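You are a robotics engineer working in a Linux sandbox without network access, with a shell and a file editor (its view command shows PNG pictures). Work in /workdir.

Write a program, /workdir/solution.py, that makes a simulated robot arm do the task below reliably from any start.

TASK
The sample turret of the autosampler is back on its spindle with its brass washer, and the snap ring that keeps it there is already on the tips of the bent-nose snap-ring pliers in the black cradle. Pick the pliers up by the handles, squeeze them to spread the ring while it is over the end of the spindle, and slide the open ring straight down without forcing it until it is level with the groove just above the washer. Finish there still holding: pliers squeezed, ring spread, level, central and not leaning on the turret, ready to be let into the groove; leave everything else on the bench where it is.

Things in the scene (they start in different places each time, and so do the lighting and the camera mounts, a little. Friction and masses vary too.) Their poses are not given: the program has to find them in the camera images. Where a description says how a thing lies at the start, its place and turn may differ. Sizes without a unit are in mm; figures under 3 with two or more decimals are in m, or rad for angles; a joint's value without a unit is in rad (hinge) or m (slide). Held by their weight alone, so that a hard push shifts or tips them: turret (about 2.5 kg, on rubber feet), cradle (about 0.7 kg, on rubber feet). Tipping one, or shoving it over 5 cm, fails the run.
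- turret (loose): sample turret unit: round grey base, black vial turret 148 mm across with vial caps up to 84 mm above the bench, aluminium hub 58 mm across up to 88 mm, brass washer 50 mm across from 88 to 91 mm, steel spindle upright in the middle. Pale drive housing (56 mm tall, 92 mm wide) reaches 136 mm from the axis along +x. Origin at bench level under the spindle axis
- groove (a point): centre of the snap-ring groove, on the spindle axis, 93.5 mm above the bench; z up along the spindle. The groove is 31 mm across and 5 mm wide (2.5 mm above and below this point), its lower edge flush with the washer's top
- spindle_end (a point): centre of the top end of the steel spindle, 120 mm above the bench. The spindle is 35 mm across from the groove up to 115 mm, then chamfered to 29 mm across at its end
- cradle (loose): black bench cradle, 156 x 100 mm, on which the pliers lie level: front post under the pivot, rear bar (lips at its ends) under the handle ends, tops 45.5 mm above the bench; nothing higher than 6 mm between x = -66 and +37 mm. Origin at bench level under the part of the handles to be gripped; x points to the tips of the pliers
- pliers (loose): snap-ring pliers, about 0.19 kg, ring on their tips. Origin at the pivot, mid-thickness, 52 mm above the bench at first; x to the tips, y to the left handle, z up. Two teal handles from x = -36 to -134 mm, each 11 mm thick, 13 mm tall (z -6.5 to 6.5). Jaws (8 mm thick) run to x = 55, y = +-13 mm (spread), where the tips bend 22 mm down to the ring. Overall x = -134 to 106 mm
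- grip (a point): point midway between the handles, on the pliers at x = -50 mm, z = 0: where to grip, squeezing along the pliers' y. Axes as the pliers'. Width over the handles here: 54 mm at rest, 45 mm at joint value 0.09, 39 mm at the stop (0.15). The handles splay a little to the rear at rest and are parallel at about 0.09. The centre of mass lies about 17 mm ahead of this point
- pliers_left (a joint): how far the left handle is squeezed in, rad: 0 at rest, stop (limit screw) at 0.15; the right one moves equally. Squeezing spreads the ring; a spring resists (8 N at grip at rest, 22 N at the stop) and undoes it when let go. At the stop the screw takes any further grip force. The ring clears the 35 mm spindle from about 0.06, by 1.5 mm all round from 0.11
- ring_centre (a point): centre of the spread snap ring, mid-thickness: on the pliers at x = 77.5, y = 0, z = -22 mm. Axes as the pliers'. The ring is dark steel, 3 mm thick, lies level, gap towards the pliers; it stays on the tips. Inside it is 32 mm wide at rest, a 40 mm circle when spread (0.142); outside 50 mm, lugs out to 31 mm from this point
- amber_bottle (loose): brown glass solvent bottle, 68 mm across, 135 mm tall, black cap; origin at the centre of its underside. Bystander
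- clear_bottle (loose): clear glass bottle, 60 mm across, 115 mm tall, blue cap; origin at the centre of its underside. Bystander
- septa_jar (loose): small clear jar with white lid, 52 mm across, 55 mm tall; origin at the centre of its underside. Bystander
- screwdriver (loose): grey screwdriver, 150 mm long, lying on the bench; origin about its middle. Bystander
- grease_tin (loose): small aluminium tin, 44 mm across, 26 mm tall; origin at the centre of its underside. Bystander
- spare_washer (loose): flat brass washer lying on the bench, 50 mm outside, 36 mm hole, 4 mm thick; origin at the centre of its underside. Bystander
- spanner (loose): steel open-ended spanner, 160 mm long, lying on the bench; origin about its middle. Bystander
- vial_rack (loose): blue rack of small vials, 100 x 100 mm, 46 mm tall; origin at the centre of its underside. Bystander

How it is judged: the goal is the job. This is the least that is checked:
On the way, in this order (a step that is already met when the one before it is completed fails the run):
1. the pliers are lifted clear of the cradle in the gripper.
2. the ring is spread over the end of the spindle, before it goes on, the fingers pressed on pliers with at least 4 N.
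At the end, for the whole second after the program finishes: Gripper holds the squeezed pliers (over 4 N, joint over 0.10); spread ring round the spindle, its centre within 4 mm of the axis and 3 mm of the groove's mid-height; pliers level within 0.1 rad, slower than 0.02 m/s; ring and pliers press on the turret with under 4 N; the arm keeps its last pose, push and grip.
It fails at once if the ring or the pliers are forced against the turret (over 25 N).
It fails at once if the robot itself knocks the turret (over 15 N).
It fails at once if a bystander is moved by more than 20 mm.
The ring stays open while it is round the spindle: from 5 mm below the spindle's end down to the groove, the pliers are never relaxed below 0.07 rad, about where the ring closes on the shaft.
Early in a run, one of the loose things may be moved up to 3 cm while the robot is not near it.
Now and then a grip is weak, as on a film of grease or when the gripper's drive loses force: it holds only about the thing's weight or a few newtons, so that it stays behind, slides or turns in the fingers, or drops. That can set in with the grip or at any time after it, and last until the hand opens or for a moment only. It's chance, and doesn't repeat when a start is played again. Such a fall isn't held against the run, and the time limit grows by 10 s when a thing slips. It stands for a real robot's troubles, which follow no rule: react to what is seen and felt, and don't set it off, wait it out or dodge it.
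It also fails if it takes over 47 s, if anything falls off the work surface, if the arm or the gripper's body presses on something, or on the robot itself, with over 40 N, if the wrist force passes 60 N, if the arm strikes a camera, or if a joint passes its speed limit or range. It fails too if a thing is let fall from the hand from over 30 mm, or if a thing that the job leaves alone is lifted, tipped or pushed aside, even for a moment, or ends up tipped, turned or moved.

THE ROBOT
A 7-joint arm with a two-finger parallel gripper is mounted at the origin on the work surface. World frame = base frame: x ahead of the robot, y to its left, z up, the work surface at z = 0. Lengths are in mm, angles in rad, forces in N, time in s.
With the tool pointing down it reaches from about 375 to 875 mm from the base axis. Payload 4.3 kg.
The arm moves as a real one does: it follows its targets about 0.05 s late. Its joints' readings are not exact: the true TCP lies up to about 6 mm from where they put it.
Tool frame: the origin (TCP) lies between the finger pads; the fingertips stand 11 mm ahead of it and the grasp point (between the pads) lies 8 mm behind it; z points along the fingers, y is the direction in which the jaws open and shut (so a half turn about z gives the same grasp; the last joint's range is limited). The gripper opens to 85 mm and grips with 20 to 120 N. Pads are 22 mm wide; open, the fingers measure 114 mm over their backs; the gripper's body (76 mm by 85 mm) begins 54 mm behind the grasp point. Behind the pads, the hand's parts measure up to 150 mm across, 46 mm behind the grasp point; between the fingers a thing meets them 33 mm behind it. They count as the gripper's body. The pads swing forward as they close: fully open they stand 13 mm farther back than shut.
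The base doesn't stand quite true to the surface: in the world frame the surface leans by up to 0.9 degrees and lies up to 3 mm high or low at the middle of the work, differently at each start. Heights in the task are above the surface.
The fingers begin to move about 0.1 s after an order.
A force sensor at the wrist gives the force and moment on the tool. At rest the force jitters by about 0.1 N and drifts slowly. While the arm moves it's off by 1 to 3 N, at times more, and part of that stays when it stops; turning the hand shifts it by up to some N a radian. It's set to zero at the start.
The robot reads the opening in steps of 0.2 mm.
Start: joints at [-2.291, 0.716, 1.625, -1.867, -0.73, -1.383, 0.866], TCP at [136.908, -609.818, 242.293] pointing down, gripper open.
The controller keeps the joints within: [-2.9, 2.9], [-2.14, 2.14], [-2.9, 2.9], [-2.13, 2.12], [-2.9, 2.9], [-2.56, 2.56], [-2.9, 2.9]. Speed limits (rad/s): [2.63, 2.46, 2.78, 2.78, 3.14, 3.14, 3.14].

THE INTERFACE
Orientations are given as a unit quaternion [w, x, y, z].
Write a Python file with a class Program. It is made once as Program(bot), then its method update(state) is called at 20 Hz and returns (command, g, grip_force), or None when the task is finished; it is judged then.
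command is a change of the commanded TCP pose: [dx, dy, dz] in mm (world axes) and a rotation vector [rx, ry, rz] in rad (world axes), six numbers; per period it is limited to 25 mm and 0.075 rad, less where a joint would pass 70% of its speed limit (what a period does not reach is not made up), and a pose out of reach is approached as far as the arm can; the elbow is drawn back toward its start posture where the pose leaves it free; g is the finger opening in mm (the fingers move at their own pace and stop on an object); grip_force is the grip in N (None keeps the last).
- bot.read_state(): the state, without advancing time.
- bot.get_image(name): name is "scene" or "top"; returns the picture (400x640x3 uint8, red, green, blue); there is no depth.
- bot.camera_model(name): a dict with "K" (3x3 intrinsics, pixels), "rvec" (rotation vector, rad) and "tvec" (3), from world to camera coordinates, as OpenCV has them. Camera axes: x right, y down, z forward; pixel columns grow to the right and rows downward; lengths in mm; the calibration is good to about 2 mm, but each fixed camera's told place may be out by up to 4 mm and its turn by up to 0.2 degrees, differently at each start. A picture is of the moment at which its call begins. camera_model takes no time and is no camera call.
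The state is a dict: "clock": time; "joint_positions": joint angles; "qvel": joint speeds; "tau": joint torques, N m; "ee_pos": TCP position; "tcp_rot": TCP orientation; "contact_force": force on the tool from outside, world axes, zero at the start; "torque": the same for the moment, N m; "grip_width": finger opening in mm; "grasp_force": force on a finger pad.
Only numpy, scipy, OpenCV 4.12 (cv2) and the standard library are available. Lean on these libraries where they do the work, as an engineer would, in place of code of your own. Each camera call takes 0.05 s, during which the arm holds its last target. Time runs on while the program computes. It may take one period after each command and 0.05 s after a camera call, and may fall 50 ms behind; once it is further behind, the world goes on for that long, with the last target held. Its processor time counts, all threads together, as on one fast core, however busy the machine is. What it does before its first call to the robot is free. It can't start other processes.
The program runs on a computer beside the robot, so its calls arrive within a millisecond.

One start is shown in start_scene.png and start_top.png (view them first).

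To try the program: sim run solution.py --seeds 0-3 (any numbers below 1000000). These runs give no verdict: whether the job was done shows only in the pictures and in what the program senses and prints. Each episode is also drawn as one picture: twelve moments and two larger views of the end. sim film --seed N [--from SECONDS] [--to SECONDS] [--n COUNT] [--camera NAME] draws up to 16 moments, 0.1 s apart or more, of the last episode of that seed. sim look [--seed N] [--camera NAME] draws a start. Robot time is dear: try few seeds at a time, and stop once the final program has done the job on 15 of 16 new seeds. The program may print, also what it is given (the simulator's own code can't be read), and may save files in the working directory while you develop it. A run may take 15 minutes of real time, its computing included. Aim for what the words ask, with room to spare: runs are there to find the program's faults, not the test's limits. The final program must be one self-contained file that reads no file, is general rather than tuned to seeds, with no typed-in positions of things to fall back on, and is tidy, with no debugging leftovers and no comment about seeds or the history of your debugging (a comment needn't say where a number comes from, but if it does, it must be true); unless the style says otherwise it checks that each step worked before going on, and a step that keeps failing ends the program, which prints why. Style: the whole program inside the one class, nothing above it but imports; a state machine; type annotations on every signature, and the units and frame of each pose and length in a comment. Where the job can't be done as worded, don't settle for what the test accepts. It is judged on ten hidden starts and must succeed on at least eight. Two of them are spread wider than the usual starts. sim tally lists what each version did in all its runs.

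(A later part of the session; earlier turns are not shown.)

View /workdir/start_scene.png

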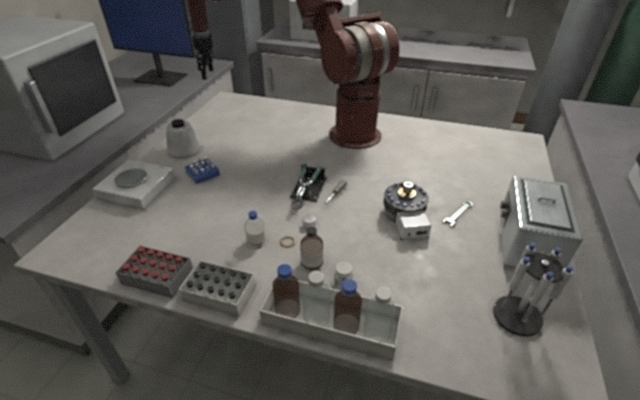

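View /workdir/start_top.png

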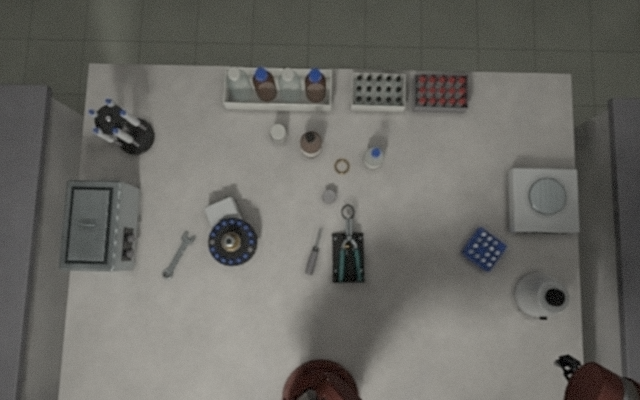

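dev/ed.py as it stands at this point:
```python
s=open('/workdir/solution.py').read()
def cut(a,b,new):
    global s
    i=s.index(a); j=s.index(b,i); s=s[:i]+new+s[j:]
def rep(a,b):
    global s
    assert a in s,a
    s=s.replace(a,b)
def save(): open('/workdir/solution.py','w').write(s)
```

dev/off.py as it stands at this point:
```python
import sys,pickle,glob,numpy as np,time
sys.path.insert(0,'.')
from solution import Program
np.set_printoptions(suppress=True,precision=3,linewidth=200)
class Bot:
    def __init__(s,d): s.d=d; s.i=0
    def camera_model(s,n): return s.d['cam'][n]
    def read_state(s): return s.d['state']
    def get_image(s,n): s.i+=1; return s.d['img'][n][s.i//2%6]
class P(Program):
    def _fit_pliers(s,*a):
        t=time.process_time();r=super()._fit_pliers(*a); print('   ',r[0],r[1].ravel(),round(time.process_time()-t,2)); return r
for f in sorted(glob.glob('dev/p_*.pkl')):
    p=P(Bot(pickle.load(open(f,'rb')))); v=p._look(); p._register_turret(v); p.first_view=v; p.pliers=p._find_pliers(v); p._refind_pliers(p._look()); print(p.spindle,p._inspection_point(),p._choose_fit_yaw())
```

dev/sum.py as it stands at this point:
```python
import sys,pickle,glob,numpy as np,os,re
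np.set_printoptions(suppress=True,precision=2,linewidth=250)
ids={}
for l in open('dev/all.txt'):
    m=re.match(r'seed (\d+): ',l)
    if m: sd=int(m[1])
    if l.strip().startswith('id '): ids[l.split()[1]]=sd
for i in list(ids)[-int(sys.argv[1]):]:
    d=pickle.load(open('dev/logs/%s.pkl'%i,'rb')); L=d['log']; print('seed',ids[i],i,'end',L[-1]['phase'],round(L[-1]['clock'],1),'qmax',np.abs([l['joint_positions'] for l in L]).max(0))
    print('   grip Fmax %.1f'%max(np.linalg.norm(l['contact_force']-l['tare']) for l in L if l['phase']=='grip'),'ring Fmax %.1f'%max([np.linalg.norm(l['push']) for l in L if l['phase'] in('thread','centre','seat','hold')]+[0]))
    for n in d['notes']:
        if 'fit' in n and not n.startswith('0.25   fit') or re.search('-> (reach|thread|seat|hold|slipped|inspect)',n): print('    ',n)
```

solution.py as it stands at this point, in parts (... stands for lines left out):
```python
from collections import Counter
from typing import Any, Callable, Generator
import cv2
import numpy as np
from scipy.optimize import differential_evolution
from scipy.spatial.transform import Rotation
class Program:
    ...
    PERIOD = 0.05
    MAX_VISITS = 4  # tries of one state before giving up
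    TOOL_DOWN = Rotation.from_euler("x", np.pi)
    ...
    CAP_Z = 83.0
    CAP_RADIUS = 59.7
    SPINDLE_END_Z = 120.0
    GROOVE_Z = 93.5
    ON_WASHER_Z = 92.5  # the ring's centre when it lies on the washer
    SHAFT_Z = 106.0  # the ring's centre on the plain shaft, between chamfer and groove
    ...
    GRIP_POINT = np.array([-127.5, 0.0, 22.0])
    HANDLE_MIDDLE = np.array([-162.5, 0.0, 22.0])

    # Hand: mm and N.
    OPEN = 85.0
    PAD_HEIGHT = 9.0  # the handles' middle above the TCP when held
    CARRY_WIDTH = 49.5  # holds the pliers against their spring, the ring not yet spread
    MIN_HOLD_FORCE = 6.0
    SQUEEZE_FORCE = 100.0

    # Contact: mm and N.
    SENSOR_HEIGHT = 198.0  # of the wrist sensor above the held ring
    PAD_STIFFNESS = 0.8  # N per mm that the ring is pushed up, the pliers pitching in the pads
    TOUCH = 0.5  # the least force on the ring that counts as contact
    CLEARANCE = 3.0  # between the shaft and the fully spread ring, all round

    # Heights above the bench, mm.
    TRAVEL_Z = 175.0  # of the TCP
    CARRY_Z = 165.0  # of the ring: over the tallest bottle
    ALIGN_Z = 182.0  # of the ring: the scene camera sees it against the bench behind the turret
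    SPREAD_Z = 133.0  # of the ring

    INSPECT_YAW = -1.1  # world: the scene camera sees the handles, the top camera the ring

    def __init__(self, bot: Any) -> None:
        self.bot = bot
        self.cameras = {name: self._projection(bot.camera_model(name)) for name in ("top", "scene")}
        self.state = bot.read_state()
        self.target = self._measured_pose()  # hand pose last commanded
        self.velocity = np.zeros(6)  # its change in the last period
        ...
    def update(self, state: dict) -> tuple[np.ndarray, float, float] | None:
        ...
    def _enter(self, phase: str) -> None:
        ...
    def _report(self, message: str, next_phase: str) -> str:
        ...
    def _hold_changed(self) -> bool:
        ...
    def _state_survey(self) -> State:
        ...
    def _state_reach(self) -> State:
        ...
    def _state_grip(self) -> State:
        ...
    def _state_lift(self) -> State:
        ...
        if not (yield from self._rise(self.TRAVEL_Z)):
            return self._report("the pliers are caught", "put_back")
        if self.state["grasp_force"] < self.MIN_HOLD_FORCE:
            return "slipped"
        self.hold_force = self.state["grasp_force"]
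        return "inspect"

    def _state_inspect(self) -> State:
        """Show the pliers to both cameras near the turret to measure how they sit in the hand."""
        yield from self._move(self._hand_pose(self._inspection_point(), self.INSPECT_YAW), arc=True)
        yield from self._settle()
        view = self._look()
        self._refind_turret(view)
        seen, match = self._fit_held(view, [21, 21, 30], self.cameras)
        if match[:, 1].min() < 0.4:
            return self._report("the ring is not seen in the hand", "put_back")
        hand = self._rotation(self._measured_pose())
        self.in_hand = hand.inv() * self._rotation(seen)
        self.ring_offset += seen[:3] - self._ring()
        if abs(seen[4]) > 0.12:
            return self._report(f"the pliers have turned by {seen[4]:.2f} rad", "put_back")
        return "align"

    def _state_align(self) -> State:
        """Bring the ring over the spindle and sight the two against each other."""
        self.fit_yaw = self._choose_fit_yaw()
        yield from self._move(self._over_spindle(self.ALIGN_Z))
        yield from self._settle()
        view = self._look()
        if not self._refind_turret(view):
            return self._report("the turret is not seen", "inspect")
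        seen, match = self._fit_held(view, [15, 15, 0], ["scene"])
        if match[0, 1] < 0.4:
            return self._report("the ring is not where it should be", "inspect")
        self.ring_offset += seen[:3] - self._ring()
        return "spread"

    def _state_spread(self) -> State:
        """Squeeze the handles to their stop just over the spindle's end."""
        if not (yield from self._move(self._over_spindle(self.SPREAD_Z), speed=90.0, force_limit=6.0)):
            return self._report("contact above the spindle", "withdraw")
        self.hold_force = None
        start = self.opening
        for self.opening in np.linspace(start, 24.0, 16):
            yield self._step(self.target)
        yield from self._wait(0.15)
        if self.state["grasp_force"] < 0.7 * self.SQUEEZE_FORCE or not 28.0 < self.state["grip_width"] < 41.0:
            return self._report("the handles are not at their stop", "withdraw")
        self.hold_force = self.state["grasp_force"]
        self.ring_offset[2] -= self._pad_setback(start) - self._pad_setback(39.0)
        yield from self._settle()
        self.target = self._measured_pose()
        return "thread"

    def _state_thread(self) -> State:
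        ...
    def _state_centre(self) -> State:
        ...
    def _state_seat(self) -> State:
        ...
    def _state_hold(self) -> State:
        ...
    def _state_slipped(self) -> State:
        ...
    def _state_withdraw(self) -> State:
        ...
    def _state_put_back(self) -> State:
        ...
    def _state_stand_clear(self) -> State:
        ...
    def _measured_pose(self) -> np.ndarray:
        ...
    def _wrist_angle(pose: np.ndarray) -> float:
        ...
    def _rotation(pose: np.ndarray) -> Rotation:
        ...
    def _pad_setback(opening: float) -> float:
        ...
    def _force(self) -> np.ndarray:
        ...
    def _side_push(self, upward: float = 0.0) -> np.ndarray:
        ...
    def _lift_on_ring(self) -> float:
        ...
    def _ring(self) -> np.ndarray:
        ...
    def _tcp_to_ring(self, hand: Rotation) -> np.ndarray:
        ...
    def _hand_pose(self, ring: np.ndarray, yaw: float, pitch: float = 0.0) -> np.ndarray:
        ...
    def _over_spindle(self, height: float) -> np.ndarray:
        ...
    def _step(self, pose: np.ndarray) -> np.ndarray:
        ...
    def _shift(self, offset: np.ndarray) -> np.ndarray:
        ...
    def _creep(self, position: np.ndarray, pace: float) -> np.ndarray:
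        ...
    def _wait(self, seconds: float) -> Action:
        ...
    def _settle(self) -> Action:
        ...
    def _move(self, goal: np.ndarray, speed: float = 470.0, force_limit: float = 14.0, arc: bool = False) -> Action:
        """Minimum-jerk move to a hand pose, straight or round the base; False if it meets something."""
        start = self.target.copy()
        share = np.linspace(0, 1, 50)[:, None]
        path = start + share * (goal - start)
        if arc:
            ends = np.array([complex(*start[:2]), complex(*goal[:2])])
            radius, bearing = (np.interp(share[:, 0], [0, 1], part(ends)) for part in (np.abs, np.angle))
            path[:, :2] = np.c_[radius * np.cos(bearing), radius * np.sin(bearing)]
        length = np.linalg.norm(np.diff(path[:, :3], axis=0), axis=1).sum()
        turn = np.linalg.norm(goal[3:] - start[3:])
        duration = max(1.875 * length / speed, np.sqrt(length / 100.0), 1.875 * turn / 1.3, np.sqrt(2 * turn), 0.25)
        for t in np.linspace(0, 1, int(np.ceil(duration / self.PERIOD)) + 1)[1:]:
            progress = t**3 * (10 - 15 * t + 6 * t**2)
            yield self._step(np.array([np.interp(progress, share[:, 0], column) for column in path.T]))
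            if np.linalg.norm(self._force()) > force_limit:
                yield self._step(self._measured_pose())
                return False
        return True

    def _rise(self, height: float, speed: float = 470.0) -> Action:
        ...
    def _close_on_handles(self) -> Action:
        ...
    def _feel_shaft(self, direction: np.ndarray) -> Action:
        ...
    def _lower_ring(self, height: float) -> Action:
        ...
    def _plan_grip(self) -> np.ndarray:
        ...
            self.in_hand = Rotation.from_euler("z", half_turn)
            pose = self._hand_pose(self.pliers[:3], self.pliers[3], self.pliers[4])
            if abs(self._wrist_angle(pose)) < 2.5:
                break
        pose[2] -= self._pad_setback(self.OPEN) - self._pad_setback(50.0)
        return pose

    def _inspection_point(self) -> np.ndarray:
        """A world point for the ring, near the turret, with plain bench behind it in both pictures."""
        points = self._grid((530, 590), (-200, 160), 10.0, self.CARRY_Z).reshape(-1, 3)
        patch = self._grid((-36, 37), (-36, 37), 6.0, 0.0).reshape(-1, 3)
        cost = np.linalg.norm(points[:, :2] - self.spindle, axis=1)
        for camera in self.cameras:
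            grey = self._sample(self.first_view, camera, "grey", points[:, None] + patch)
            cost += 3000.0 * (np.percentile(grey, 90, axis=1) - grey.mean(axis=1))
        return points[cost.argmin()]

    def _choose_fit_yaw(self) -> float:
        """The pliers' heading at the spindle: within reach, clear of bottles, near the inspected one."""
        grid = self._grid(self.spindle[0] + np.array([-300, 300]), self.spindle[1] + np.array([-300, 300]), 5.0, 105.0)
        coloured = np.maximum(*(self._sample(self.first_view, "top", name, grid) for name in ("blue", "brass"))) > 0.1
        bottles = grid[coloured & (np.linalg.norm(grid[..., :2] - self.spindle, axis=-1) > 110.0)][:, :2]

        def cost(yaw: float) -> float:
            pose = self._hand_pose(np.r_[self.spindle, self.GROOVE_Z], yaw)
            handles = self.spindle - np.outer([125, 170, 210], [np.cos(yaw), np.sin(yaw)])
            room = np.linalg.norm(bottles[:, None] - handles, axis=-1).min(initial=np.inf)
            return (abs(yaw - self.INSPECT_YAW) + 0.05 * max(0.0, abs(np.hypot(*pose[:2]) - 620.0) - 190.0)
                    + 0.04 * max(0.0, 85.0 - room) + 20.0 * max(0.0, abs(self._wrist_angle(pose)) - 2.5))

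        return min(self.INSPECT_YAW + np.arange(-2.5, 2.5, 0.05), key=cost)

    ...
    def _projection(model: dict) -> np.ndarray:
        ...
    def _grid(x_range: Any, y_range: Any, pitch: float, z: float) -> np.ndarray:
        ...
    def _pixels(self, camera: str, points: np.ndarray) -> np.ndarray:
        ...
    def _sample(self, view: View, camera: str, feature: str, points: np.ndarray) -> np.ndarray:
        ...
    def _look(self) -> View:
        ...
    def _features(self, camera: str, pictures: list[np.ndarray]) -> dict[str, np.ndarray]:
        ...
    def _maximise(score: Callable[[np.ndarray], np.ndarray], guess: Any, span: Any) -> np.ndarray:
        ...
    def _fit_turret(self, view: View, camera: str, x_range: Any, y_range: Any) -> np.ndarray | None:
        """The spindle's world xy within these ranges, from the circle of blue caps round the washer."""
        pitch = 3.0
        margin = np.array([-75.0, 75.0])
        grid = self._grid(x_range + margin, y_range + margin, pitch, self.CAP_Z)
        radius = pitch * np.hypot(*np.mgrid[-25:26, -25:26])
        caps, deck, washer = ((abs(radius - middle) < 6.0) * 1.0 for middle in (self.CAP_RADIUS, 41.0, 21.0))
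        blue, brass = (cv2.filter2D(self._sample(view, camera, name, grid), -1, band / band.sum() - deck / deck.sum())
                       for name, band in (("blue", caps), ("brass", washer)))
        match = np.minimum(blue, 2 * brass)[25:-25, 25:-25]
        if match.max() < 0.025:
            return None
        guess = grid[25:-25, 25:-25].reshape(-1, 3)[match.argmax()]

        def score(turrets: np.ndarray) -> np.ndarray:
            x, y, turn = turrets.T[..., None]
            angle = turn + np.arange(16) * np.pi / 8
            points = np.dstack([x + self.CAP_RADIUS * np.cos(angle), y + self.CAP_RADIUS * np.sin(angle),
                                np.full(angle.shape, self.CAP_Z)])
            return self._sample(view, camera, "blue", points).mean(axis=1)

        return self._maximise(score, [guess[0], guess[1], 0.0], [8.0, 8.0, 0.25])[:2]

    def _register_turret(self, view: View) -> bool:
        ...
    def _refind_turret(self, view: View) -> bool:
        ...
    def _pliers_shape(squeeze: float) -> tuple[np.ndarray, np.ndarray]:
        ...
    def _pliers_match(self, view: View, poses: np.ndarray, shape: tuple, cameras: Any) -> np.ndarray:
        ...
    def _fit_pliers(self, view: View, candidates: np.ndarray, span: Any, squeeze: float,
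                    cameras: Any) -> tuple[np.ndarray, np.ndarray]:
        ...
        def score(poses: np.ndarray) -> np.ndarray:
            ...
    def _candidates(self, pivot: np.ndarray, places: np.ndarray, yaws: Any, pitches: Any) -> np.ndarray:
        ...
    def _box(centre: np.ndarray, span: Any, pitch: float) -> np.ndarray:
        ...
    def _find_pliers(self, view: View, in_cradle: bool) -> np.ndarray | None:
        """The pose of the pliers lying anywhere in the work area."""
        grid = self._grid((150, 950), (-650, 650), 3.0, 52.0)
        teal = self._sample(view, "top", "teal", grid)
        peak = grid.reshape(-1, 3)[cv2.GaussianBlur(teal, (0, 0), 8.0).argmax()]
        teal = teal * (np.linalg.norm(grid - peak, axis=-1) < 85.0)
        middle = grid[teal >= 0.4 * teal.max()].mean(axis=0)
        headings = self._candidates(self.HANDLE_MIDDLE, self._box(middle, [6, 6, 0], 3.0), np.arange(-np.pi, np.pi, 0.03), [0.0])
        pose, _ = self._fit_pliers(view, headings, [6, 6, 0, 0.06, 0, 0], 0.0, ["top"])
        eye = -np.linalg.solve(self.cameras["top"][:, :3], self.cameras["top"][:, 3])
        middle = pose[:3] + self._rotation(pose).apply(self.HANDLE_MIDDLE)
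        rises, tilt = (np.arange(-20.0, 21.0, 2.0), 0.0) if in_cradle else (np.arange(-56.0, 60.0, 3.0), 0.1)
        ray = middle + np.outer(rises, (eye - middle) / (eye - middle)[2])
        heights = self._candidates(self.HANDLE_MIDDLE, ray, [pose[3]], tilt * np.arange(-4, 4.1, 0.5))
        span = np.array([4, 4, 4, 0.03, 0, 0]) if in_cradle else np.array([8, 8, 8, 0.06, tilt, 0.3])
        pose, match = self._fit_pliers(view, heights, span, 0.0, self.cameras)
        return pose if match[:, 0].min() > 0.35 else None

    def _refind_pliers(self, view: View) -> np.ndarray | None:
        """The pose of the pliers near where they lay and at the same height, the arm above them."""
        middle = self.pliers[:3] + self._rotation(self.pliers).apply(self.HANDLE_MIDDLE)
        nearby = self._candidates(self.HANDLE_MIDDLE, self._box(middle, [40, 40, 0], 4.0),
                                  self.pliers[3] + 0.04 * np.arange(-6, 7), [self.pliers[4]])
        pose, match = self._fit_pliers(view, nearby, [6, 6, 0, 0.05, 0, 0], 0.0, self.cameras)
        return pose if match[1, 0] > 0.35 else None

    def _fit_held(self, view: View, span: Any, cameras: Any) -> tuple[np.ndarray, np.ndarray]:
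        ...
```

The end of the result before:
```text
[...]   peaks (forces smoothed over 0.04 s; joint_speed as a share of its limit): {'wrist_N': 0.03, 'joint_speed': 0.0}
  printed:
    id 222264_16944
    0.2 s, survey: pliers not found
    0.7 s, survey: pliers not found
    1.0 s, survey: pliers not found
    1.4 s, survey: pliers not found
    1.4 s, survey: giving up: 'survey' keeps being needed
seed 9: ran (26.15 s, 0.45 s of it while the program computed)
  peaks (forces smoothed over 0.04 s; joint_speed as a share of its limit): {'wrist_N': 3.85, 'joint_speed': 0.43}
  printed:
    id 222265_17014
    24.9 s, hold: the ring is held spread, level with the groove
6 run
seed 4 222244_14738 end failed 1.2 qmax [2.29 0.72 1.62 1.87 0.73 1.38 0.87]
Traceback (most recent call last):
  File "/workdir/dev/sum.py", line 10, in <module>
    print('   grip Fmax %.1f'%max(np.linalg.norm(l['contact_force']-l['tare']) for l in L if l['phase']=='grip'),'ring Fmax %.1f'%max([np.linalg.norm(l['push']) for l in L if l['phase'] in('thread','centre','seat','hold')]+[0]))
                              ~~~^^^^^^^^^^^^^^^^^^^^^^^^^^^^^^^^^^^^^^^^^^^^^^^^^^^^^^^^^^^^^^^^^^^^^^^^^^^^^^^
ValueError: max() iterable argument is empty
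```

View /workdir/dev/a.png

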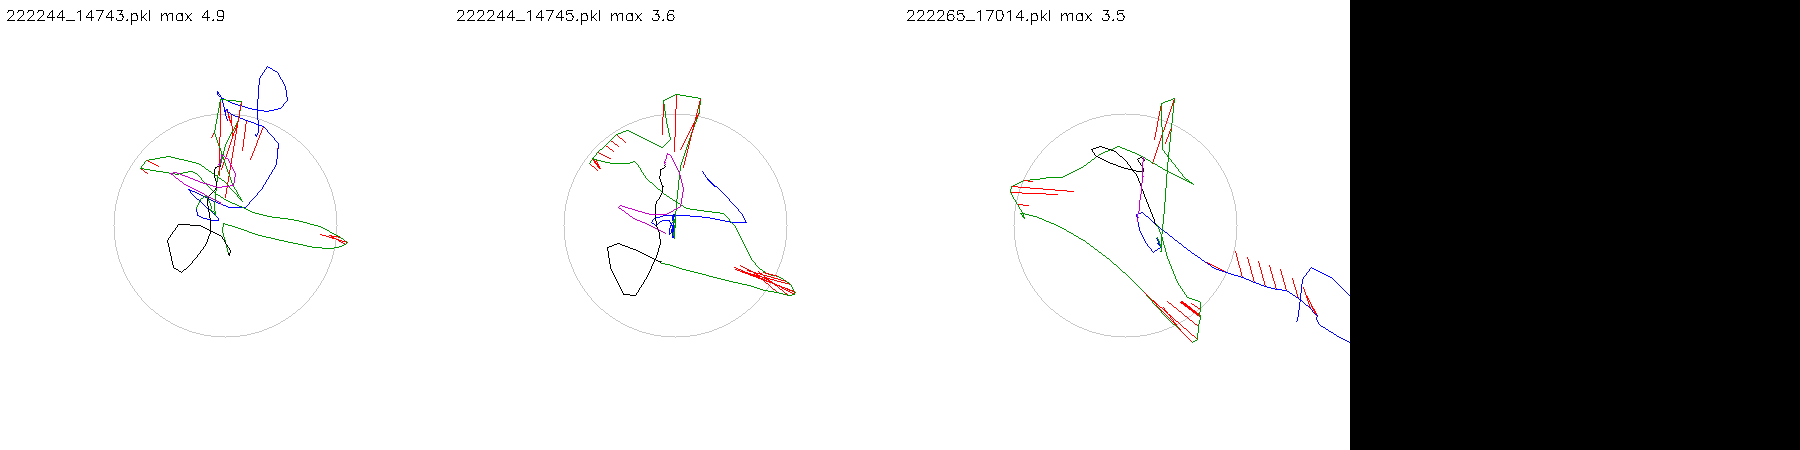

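```bash
cd /workdir; sed -i "s/max(np.linalg.norm(l\['contact_force'\]-l\['tare'\]) for l in L if l\['phase'\]=='grip')/max([np.linalg.norm(l['contact_force']-l['tare']) for l in L if l['phase']=='grip']+[0])/" dev/sum.py; python3 dev/sum.py 6; python3 - <<'E'
import pickle,numpy as np,cv2
np.set_printoptions(suppress=True,precision=2,linewidth=250)
R=[]
for i in ['222244_14738','222245_14744','222264_16944']:
    d=pickle.load(open('dev/logs/%s.pkl'%i,'rb')); print(d['notes'][:3]); R.append(np.hstack([np.mean(s[3],0) for s in d['shots'][:2]]))
cv2.imwrite('dev/a.png',np.vstack(R)[...,::-1].astype(np.uint8))
d=pickle.load(open('dev/logs/222244_14745.pkl','rb'))
for l in d['log']:
    if (abs(l['qvel'])>1.3).any(): print(round(l['clock'],2),l['phase'],l['ee_pos'],l['joint_positions'],l['qvel'],l['ee_pos']-l['target'][:3])
E
```

View /workdir/dev/a.png

```text
seed 4 222244_14738 end failed 1.2 qmax [2.29 0.72 1.62 1.87 0.73 1.38 0.87]
   grip Fmax 0.0 ring Fmax 0.0
     0.67   fit [ 573.13 -315.89   30.  ] [-54.26   0.     0.  ] d [ 573.13 -315.89   30.  ] [0.91 1.04]
     0.67   fit [ 573.64 -316.12   32.18] [-53.81   0.     0.  ] d [ 573.64 -316.12   32.18] [0.9  1.02 0.31 0.49]
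     1.01   fit [ 573.06 -315.81   30.  ] [-54.04   0.     0.  ] d [ 573.06 -315.81   30.  ] [0.91 1.05]
     1.01   fit [ 573.53 -316.17   32.1 ] [-54.01   0.     0.  ] d [ 573.53 -316.17   32.1 ] [0.9  1.03 0.29 0.49]
     1.36   fit [ 573.13 -315.92   30.  ] [-54.24   0.     0.  ] d [ 573.13 -315.92   30.  ] [0.91 1.05]
     1.36   fit [ 573.54 -316.19   32.22] [-54.03   0.     0.  ] d [ 573.54 -316.19   32.22] [0.9  1.02 0.29 0.49]
seed 5 222244_14745 end done 27.4 qmax [2.29 1.01 1.62 2.13 1.1  1.38 1.98]
   grip Fmax 8.4 ring Fmax 3.6
     0.25 -> reach w 84.9 f 0.0 off [0. 0. 0.] ring [ 164.72 -734.04  228.83] sp [ 576.88 -209.82] yaw 0.00
     5.51   fit [650.35 306.13  40.13] [-36.13   0.     0.  ] d [ 0.05 -0.31  0.  ] [0.   1.03 0.8  0.89]
     11.91 -> inspect w 49.6 f 11.2 off [0. 0. 0.] ring [651.29 307.43 163.83] sp [ 576.88 -209.82] yaw 0.00
     14.61   fit [535.41 -66.5  159.34] [-107.58    5.49    0.  ] d [ 1.6   2.55 -4.58] [0.01 1.17 0.34 0.83]
     16.30   fit [ 549.92 -198.99  182.48] [-110.26   -0.39    0.  ] d [-1.2   0.43  0.  ] [0.33 0.81]
     18.65 -> thread w 35.5 f 100.9 off [0.97 1.72 0.71] ring [ 550.9  -198.87  132.06] sp [ 549.95 -198.18] yaw -1.10
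     24.75 -> seat w 35.5 f 100.9 off [0.87 1.38 0.71] ring [ 548.89 -197.9   105.85] sp [ 549.95 -198.18] yaw -1.10
     26.35 -> hold w 35.5 f 101.0 off [ 0.87  1.38 -1.  ] ring [ 551.38 -198.     91.81] sp [ 549.95 -198.18] yaw -1.10
seed 6 222245_14744 end failed 1.0 qmax [2.29 0.72 1.62 1.87 0.73 1.38 0.87]
   grip Fmax 0.0 ring Fmax 0.0
seed 7 222244_14743 end done 24.4 qmax [2.29 0.74 1.68 2.12 0.89 1.38 1.66]
   grip Fmax 4.2 ring Fmax 4.9
     0.25 -> reach w 84.9 f 0.0 off [0. 0. 0.] ring [ 164.74 -734.02  228.83] sp [ 569.03 -196.51] yaw 0.00
     4.83   fit [646.59 217.69  36.15] [-1.81  0.    0.  ] d [0.31 0.07 0.  ] [0.   1.03 0.64 1.1 ]
     10.61 -> inspect w 49.6 f 11.2 off [0. 0. 0.] ring [647.33 220.87 164.48] sp [ 569.03 -196.51] yaw 0.00
     12.61   fit [565.05 -71.76 164.48] [-110.06    3.22    0.  ] d [ 4.77 -1.39 -0.81] [0.   1.12 0.45 0.86]
     14.40   fit [ 553.13 -203.02  182.42] [-110.16   -0.45    0.  ] d [-1.72  0.99  0.  ] [0.49 0.81]
     16.60 -> thread w 35.7 f 100.5 off [ 3.39 -1.1   1.8 ] ring [ 555.6  -203.84  131.89] sp [ 555.89 -203.36] yaw -1.10
     21.80 -> seat w 35.7 f 100.5 off [ 5.9 -1.4  1.8] ring [ 555.09 -203.5   106.28] sp [ 555.89 -203.36] yaw -1.10
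     23.40 -> hold w 35.7 f 100.6 off [ 5.9  -1.4  -0.08] ring [ 557.39 -203.25   91.67] sp [ 555.89 -203.36] yaw -1.10
seed 8 222264_16944 end failed 1.2 qmax [2.29 0.72 1.62 1.87 0.73 1.38 0.87]
   grip Fmax 0.0 ring Fmax 0.0
     0.68   fit [ 680.63 -206.6    30.  ] [-26.81   0.     0.  ] d [ 680.63 -206.6    30.  ] [0.84 1.09]
     0.68   fit [ 680.06 -205.88   30.61] [-26.68   0.     0.  ] d [ 680.06 -205.88   30.61] [0.85 1.08 0.32 0.64]
     1.04   fit [ 680.83 -206.5    30.  ] [-26.76   0.     0.  ] d [ 680.83 -206.5    30.  ] [0.84 1.09]
     1.04   fit [ 680.01 -205.71   30.62] [-26.86   0.     0.  ] d [ 680.01 -205.71   30.62] [0.85 1.07 0.33 0.64]
     1.39   fit [ 680.62 -206.51   30.  ] [-26.78   0.     0.  ] d [ 680.62 -206.51   30.  ] [0.84 1.09]
     1.39   fit [ 680.03 -205.78   30.63] [-26.51   0.     0.  ] d [ 680.03 -205.78   30.63] [0.85 1.07 0.32 0.63]
seed 9 222265_17014 end done 24.9 qmax [2.29 0.76 1.7  2.12 0.91 1.38 1.66]
   grip Fmax 3.4 ring Fmax 3.5
     0.25 -> reach w 84.9 f 0.0 off [0. 0. 0.] ring [ 164.73 -734.03  228.81] sp [ 414.9  -234.84] yaw 0.00
     4.92   fit [634.53 266.29  30.58] [17.17  0.    0.  ] d [-0.09  0.02  0.  ] [0.   0.93 0.71 0.85]
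     10.72 -> inspect w 49.6 f 11.7 off [0. 0. 0.] ring [634.7  269.79 164.48] sp [ 414.9  -234.84] yaw 0.00
     12.97   fit [547.62 -33.4  161.48] [-109.95    5.6     0.  ] d [ 7.26  6.39 -3.87] [0.   1.15 0.37 0.88]
     14.89   fit [ 435.13 -227.95  181.96] [-155.1    -1.01    0.  ] d [3.56 1.01 0.  ] [0.49 0.63]
     17.25 -> thread w 36.0 f 101.1 off [11.46  6.11  1.76] ring [ 432.84 -229.75  131.9 ] sp [ 432.74 -229.92] yaw -1.55
     22.90 -> seat w 36.0 f 101.1 off [8.93 1.65 1.76] ring [ 432.71 -230.7   106.06] sp [ 432.74 -229.92] yaw -1.55
     24.10 -> hold w 36.0 f 101.2 off [ 8.93  1.65 -2.35] ring [ 434.39 -230.4    91.73] sp [ 432.74 -229.92] yaw -1.55
['0.00 -> survey w 85.4 f 0.0 off [0. 0. 0.] ring [ 164.73 -734.03  228.81] sp [0. 0.] yaw 0.00', '0.25   fit [ 572.85 -315.83   30.  ] [-54.25   0.     0.  ] d [ 572.85 -315.83   30.  ] [0.91 1.06]', '0.25   fit [ 573.43 -316.2    32.14] [-53.97   0.     0.  ] d [ 573.43 -316.2    32.14] [0.9  1.03 0.29 0.47]']
['0.00 -> survey w 85.4 f 0.0 off [0. 0. 0.] ring [ 164.71 -734.04  228.82] sp [0. 0.] yaw 0.00', '0.25 -> survey w 84.9 f 0.0 off [0. 0. 0.] ring [ 164.72 -734.02  228.81] sp [621.46 220.52] yaw 0.00', '0.57 -> survey w 84.9 f 0.0 off [0. 0. 0.] ring [ 164.73 -734.02  228.81] sp [621.48 220.6 ] yaw 0.00']
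['0.00 -> survey w 85.4 f 0.0 off [0. 0. 0.] ring [ 164.72 -734.03  228.81] sp [0. 0.] yaw 0.00', '0.25   fit [ 680.72 -206.52   30.  ] [-26.84   0.     0.  ] d [ 680.72 -206.52   30.  ] [0.86 1.06]', '0.25   fit [ 680.01 -205.66   30.76] [-26.63   0.     0.  ] d [ 680.01 -205.66   30.76] [0.86 1.04 0.32 0.64]']
12.91 inspect [523.91 180.39 174.87] [-0.64  0.58  1.49 -2.13 -0.66 -1.05  1.91] [ 0.29 -1.19 -1.66  0.01  1.21  1.38 -1.08] [ 7.45 40.82 -2.01]
12.96 inspect [522.63 167.21 175.06] [-0.61  0.52  1.39 -2.13 -0.59 -0.99  1.86] [ 0.67 -1.28 -2.28  0.03  1.28  1.18 -1.02] [10.54 42.32 -1.96]
13.01 inspect [519.61 146.36 175.94] [-0.57  0.46  1.27 -2.13 -0.53 -0.94  1.81] [ 0.85 -1.15 -2.43 -0.    1.12  0.82 -0.99] [12.11 35.24 -1.22]
13.06 inspect [515.42 123.67 178.64] [-0.53  0.41  1.15 -2.13 -0.48 -0.9   1.76] [ 0.87 -0.9  -2.25 -0.    0.94  0.58 -0.86] [12.59 25.31  1.35]
13.11 inspect [510.63 104.78 181.72] [-0.49  0.37  1.05 -2.13 -0.44 -0.88  1.72] [ 0.8  -0.62 -1.9  -0.    0.78  0.46 -0.73] [12.42 18.07  4.31]
13.16 inspect [505.61  91.42 183.52] [-0.45  0.35  0.96 -2.13 -0.4  -0.85  1.69] [ 0.69 -0.37 -1.53  0.    0.67  0.38 -0.61] [11.87 15.19  5.99]
```

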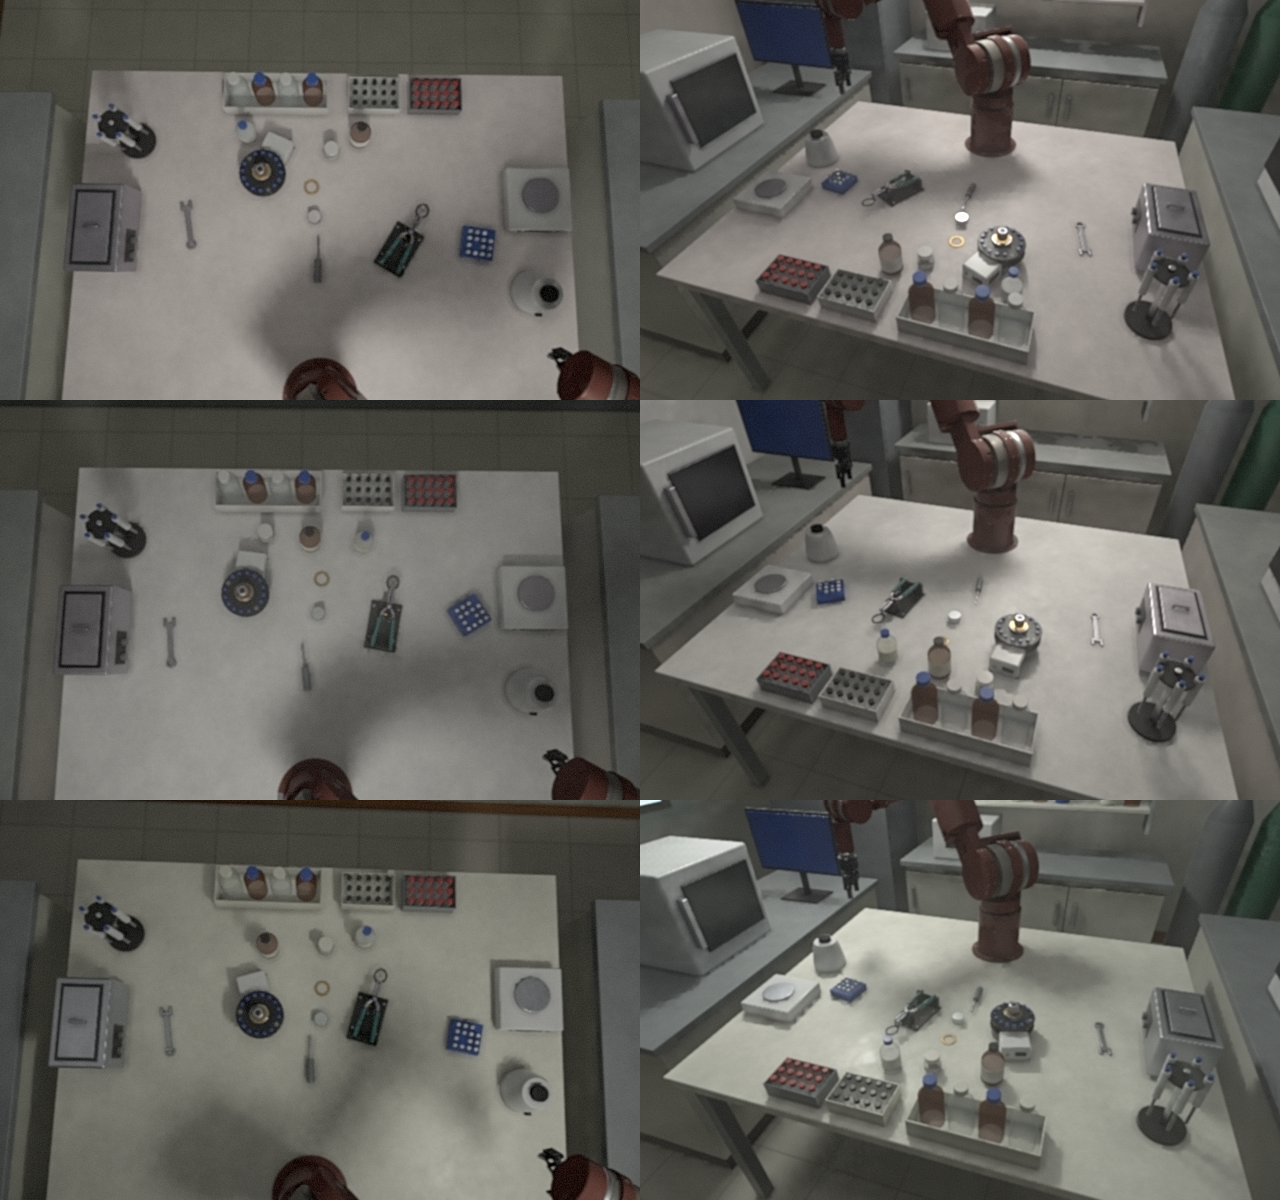

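```bash
cd /workdir; python3 - <<'E'
import sys; sys.path.insert(0,'dev')
from ed import *
rep("match.max() < 0.025","match.max() < 0.01")
rep("return pose if match[:, 0].min() > 0.35 else None","return pose if match[0, 0] > 0.35 and match[1, 0] > 0.12 else None")
rep("return pose if match[1, 0] > 0.35 else None","return pose if match[1, 0] > 0.15 else None")
rep('''        duration = max(1.875 * length / speed, np.sqrt(length / 100.0), 1.875 * turn / 1.3, np.sqrt(2 * turn), 0.25)
''','''        # Near the base the elbow is at its stop, and drawing the hand in swings the upper arm fast.
        inward = np.hypot(*start[:2]) - np.hypot(*goal[:2]) if np.hypot(*goal[:2]) < 600.0 else 0.0
        duration = max(1.875 * max(length / speed, turn / 1.3, inward / 85.0), np.sqrt(length / 100.0), np.sqrt(2 * turn), 0.25)
''')
cut('    def _state_inspect','    def _state_spread','''    def _state_inspect(self) -> State:
        """Show the pliers to both cameras near the turret to measure how they sit in the hand."""
        self._refind_turret(self._look())
        self.fit_yaw = self._choose_fit_yaw()
        for pose in self._inspection_poses():
            if not (yield from self._move(pose, arc=True)):
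                return self._report("the pliers met something on their way", "put_back")
            yield from self._settle()
            view = self._look()
            seen, match = self._fit_held(view, [21, 21, 30], self.cameras)
            if match[:, 1].min() > self.RING_SEEN or match[1, 1] < self.RING_SEEN:
                break
        if match[:, 1].min() < self.RING_SEEN:
            return self._report("the ring is not seen where the hand should hold it", "put_back")
        if abs(seen[4]) > 0.16:
            return self._report(f"the pliers have turned by {seen[4]:.2f} rad", "put_back")
        self.in_hand = self._rotation(self._measured_pose()).inv() * self._rotation(seen)
        self.ring_offset += seen[:3] - self._ring()
        self._refind_turret(view)
        return "align"

    def _state_align(self) -> State:
        """Bring the ring over the spindle and sight the two against each other."""
        pose = self._over_spindle(self.ALIGN_Z)
        turn = abs(pose[3] - self.target[3])
        if not (yield from self._move(pose)):
            return self._report("the pliers met something on their way", "put_back")
        yield from self._settle()
        view = self._look()
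        if not self._refind_turret(view):
            return self._report("the turret is not seen", "inspect")
        seen, match = self._fit_held(view, [15, 15, 0], ["scene"])
        error = seen[:3] - self._ring()
        if match[0, 1] < 0.6 * self.RING_SEEN or abs(seen[4]) > 0.06 or np.linalg.norm(error) > 6.0 + 10.0 * turn:
            return self._report("the ring is not where it should be", "inspect")
        # This sighting is about as good as the inspection, which a turn of the hand makes stale.
        self.ring_offset += min(0.45 + turn, 1.0) * error
        return "spread"

''')
rep("self._pad_setback(start) - self._pad_setback(39.0)","self.SQUEEZE_DROP")
rep('''        start = self.opening
        for self.opening in np.linspace(start, 24.0, 16):''','''        for self.opening in np.linspace(self.opening, 24.0, 16):''')
rep('''    SQUEEZE_FORCE = 100.0
''','''    SQUEEZE_FORCE = 100.0
    SQUEEZE_DROP = 3.0  # how far the ring sinks from the light hold to the full squeeze
''')
rep('''    INSPECT_YAW = -1.1  # world: the scene camera sees the handles, the top camera the ring
''','''    # World headings of the pliers at which the scene camera sees them side on and the wrist
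    # leaves the ring in the top camera's view.
    SIDE_ON_YAW = -1.1
    SIDE_ON_RANGE = (-1.7, -0.6)
    RING_SEEN = 0.4  # the least match for a ring in view
''')
s=__import__('ed').s
cut('    def _inspection_point','    def _choose_fit_yaw','''    def _inspection_poses(self) -> list[np.ndarray]:
        """Two hand poses, best first, that hold the ring near the turret with plain bench behind it in both pictures."""
        yaw = float(np.clip(self.fit_yaw, *self.SIDE_ON_RANGE))
        rings = self._grid((420, 630), (-220, 170), 10.0, self.CARRY_Z).reshape(-1, 3)
        radius = np.linalg.norm(rings[:, :2] + self.GRIP_POINT[0] * np.array([np.cos(yaw), np.sin(yaw)]), axis=1)
        distance = np.linalg.norm(rings[:, :2] - self.spindle, axis=1)
        cost = distance + 1000.0 * ((radius < 420.0) | (radius > 560.0) | (distance < 115.0))
        patch = self._grid((-36, 37), (-36, 37), 6.0, 0.0).reshape(-1, 3)
        for camera in self.cameras:
            grey = self._sample(self.first_view, camera, "grey", rings[:, None] + patch)
            cost += 2000.0 * (np.maximum(np.percentile(grey, 90, axis=1), 0.7) - grey.mean(axis=1))
        first = rings[cost.argmin()]
        second = rings[(cost + 1000.0 * (np.linalg.norm(rings - first, axis=1) < 70.0) + abs(rings[:, 1])).argmin()]
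        return [self._hand_pose(ring, yaw) for ring in (first, second)]

''')
import ed; ed.s=ed.s.replace("self.INSPECT_YAW","self.SIDE_ON_YAW").replace("near the inspected one","side on to the scene camera")
save()
E
cat > dev/off.py <<'E'
import sys,pickle,glob,numpy as np,time,re,cv2
sys.path.insert(0,'.')
from solution import Program
np.set_printoptions(suppress=True,precision=2,linewidth=250)
ids={}
for l in open('dev/all.txt'):
    m=re.match(r'seed (\d+): ',l)
    if m: sd=int(m[1])
    if l.strip().startswith('id '): ids[sd]=l.split()[1]
class Bot:
    def __init__(s,d): s.d=d; s.i=0
    def camera_model(s,n): return dict(K=np.eye(3),rvec=np.zeros(3),tvec=np.zeros(3))
    def read_state(s): return s.d['log'][0]
def load(i,cls=Program):
    d=pickle.load(open('dev/logs/%s.pkl'%i,'rb')); p=cls(Bot(d)); p.cameras={n:c.copy() for n,c in d['cam0'].items()}; return d,p
if __name__=='__main__':
  of=np.minimum; T=[]
  for sd,i in ids.items():
    d,p=load(i); v={s[1]:p._features(s[1],s[3]) for s in d['shots'][:2]}; out=[]
    def mn(a,b):
        if getattr(a,'ndim',0)==2 and a.shape[0]>60 and a.shape==np.shape(b) and a.shape[1]>60: out.append((a[25:-25,25:-25].max(),b[25:-25,25:-25].max(),of(a,b)[25:-25,25:-25].max(),np.percentile(of(a,b)[25:-25,25:-25],80)))
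        return of(a,b)
    np.minimum=mn; ok=p._register_turret(v); np.minimum=of
    sh=np.linalg.lstsq(p.cameras['scene'][:,:2],p.cameras['scene'][:,3]-d['cam0']['scene'][:,3],rcond=None)[0]
    p.first_view=v; p.pliers=p._find_pliers(v,True); p.fit_yaw=p._choose_fit_yaw(); ip=p._inspection_poses()
    print(sd,p.spindle,'shift',sh,np.array(out).ravel()*100,p.pliers[:4],'yaw %.2f'%p.fit_yaw,[(q[:3]+p._tcp_to_ring(p._rotation(q)))[:2].round() for q in ip])
    for s in d['shots'][:2]:
        u,w=p._pixels(s[1],np.r_[p.spindle,83]).astype(int); T.append(cv2.resize(np.hstack([np.mean(s[3],0)[w-30:w+30,u-30:u+30]*1.4,np.dstack([v[s[1]]['blue'][w-30:w+30,u-30:u+30]*1500]*3)]),None,fx=3,fy=3,interpolation=cv2.INTER_CUBIC))
  T=T[1::2]
  while len(T)%5: T.append(T[0]*0)
  cv2.imwrite('dev/a.png',np.clip(np.vstack([np.hstack(T[i:i+5]) for i in range(0,len(T),5)]),0,255)[...,::-1].astype(np.uint8))
E
python3 dev/off.py
```

View /workdir/dev/a.png

```text
1 [ 582.93 -217.26] shift [ 9.64 -4.52] [ 8.36 26.13  8.36  0.02  4.76 14.7   4.76 -0.42] [580.56 325.45  33.43  -0.18] yaw -1.10 [array([610., -70.]), array([510.,   0.])]
0 [619.45 118.96] shift [-17.53  -2.74] [10.13 25.61 10.13  0.06  5.41 14.18  5.41 -0.44] [ 632.3  -231.78   28.61    0.05] yaw -1.10 [array([490., 110.]), array([510.,  10.])]
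2 [435.57 210.92] shift [-2.6   3.42] [ 8.16 29.14  8.16  0.01  5.66 18.73  5.66 -0.31] [ 588.59 -343.25   26.64   -0.84] yaw -1.05 [array([490.,  30.]), array([580.,  90.])]
3 [ 491.9  -244.35] shift [9.28 5.72] [ 8.24 25.29  8.24  0.04  4.84 17.59  4.84 -0.17] [560.03 220.27  36.46  -0.34] yaw -1.10 [array([ 500., -110.]), array([490., -40.])]
4 [685.66 192.66] shift [-3.6   1.16] [ 8.79 26.1   8.79  0.02  2.56 29.34  2.56 -0.23] [ 573.43 -316.2    32.14   -0.54] yaw -1.10 [array([510., 120.]), array([590., -30.])]
5 [ 576.88 -209.82] shift [ 6.95 -1.66] [ 9.19 24.17  9.19  0.04  5.57 17.72  5.57 -0.31] [650.31 306.44  40.13  -0.36] yaw -1.10 [array([520., -80.]), array([600., -60.])]
6 [621.46 220.52] shift [0.43 0.67] [ 6.74 23.06  6.74  0.02  2.31 27.01  2.31 -0.09] [ 663.85 -242.43   28.03   -0.19] yaw -1.10 [array([530.,  50.]), array([450.,  80.])]
7 [ 569.03 -196.51] shift [-0.66  3.92] [ 9.76 27.64  9.76  0.03  6.17 16.32  6.17 -0.12] [646.28 217.62  36.15  -0.02] yaw -1.10 [array([560., -70.]), array([490., -80.])]
8 [545.31 168.63] shift [6.79 1.06] [ 9.03 29.44  9.03  0.05  3.07 11.49  3.07 -0.46] [ 680.01 -205.66   30.76   -0.27] yaw -1.10 [array([440.,  70.]), array([530.,  50.])]
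9 [ 414.9  -234.84] shift [-3.97  3.55] [ 8.71 26.82  8.71  0.07  4.22 14.14  4.22  0.07] [634.62 266.27  30.58   0.16] yaw -1.60 [array([ 440., -100.]), array([540., -40.])]
```

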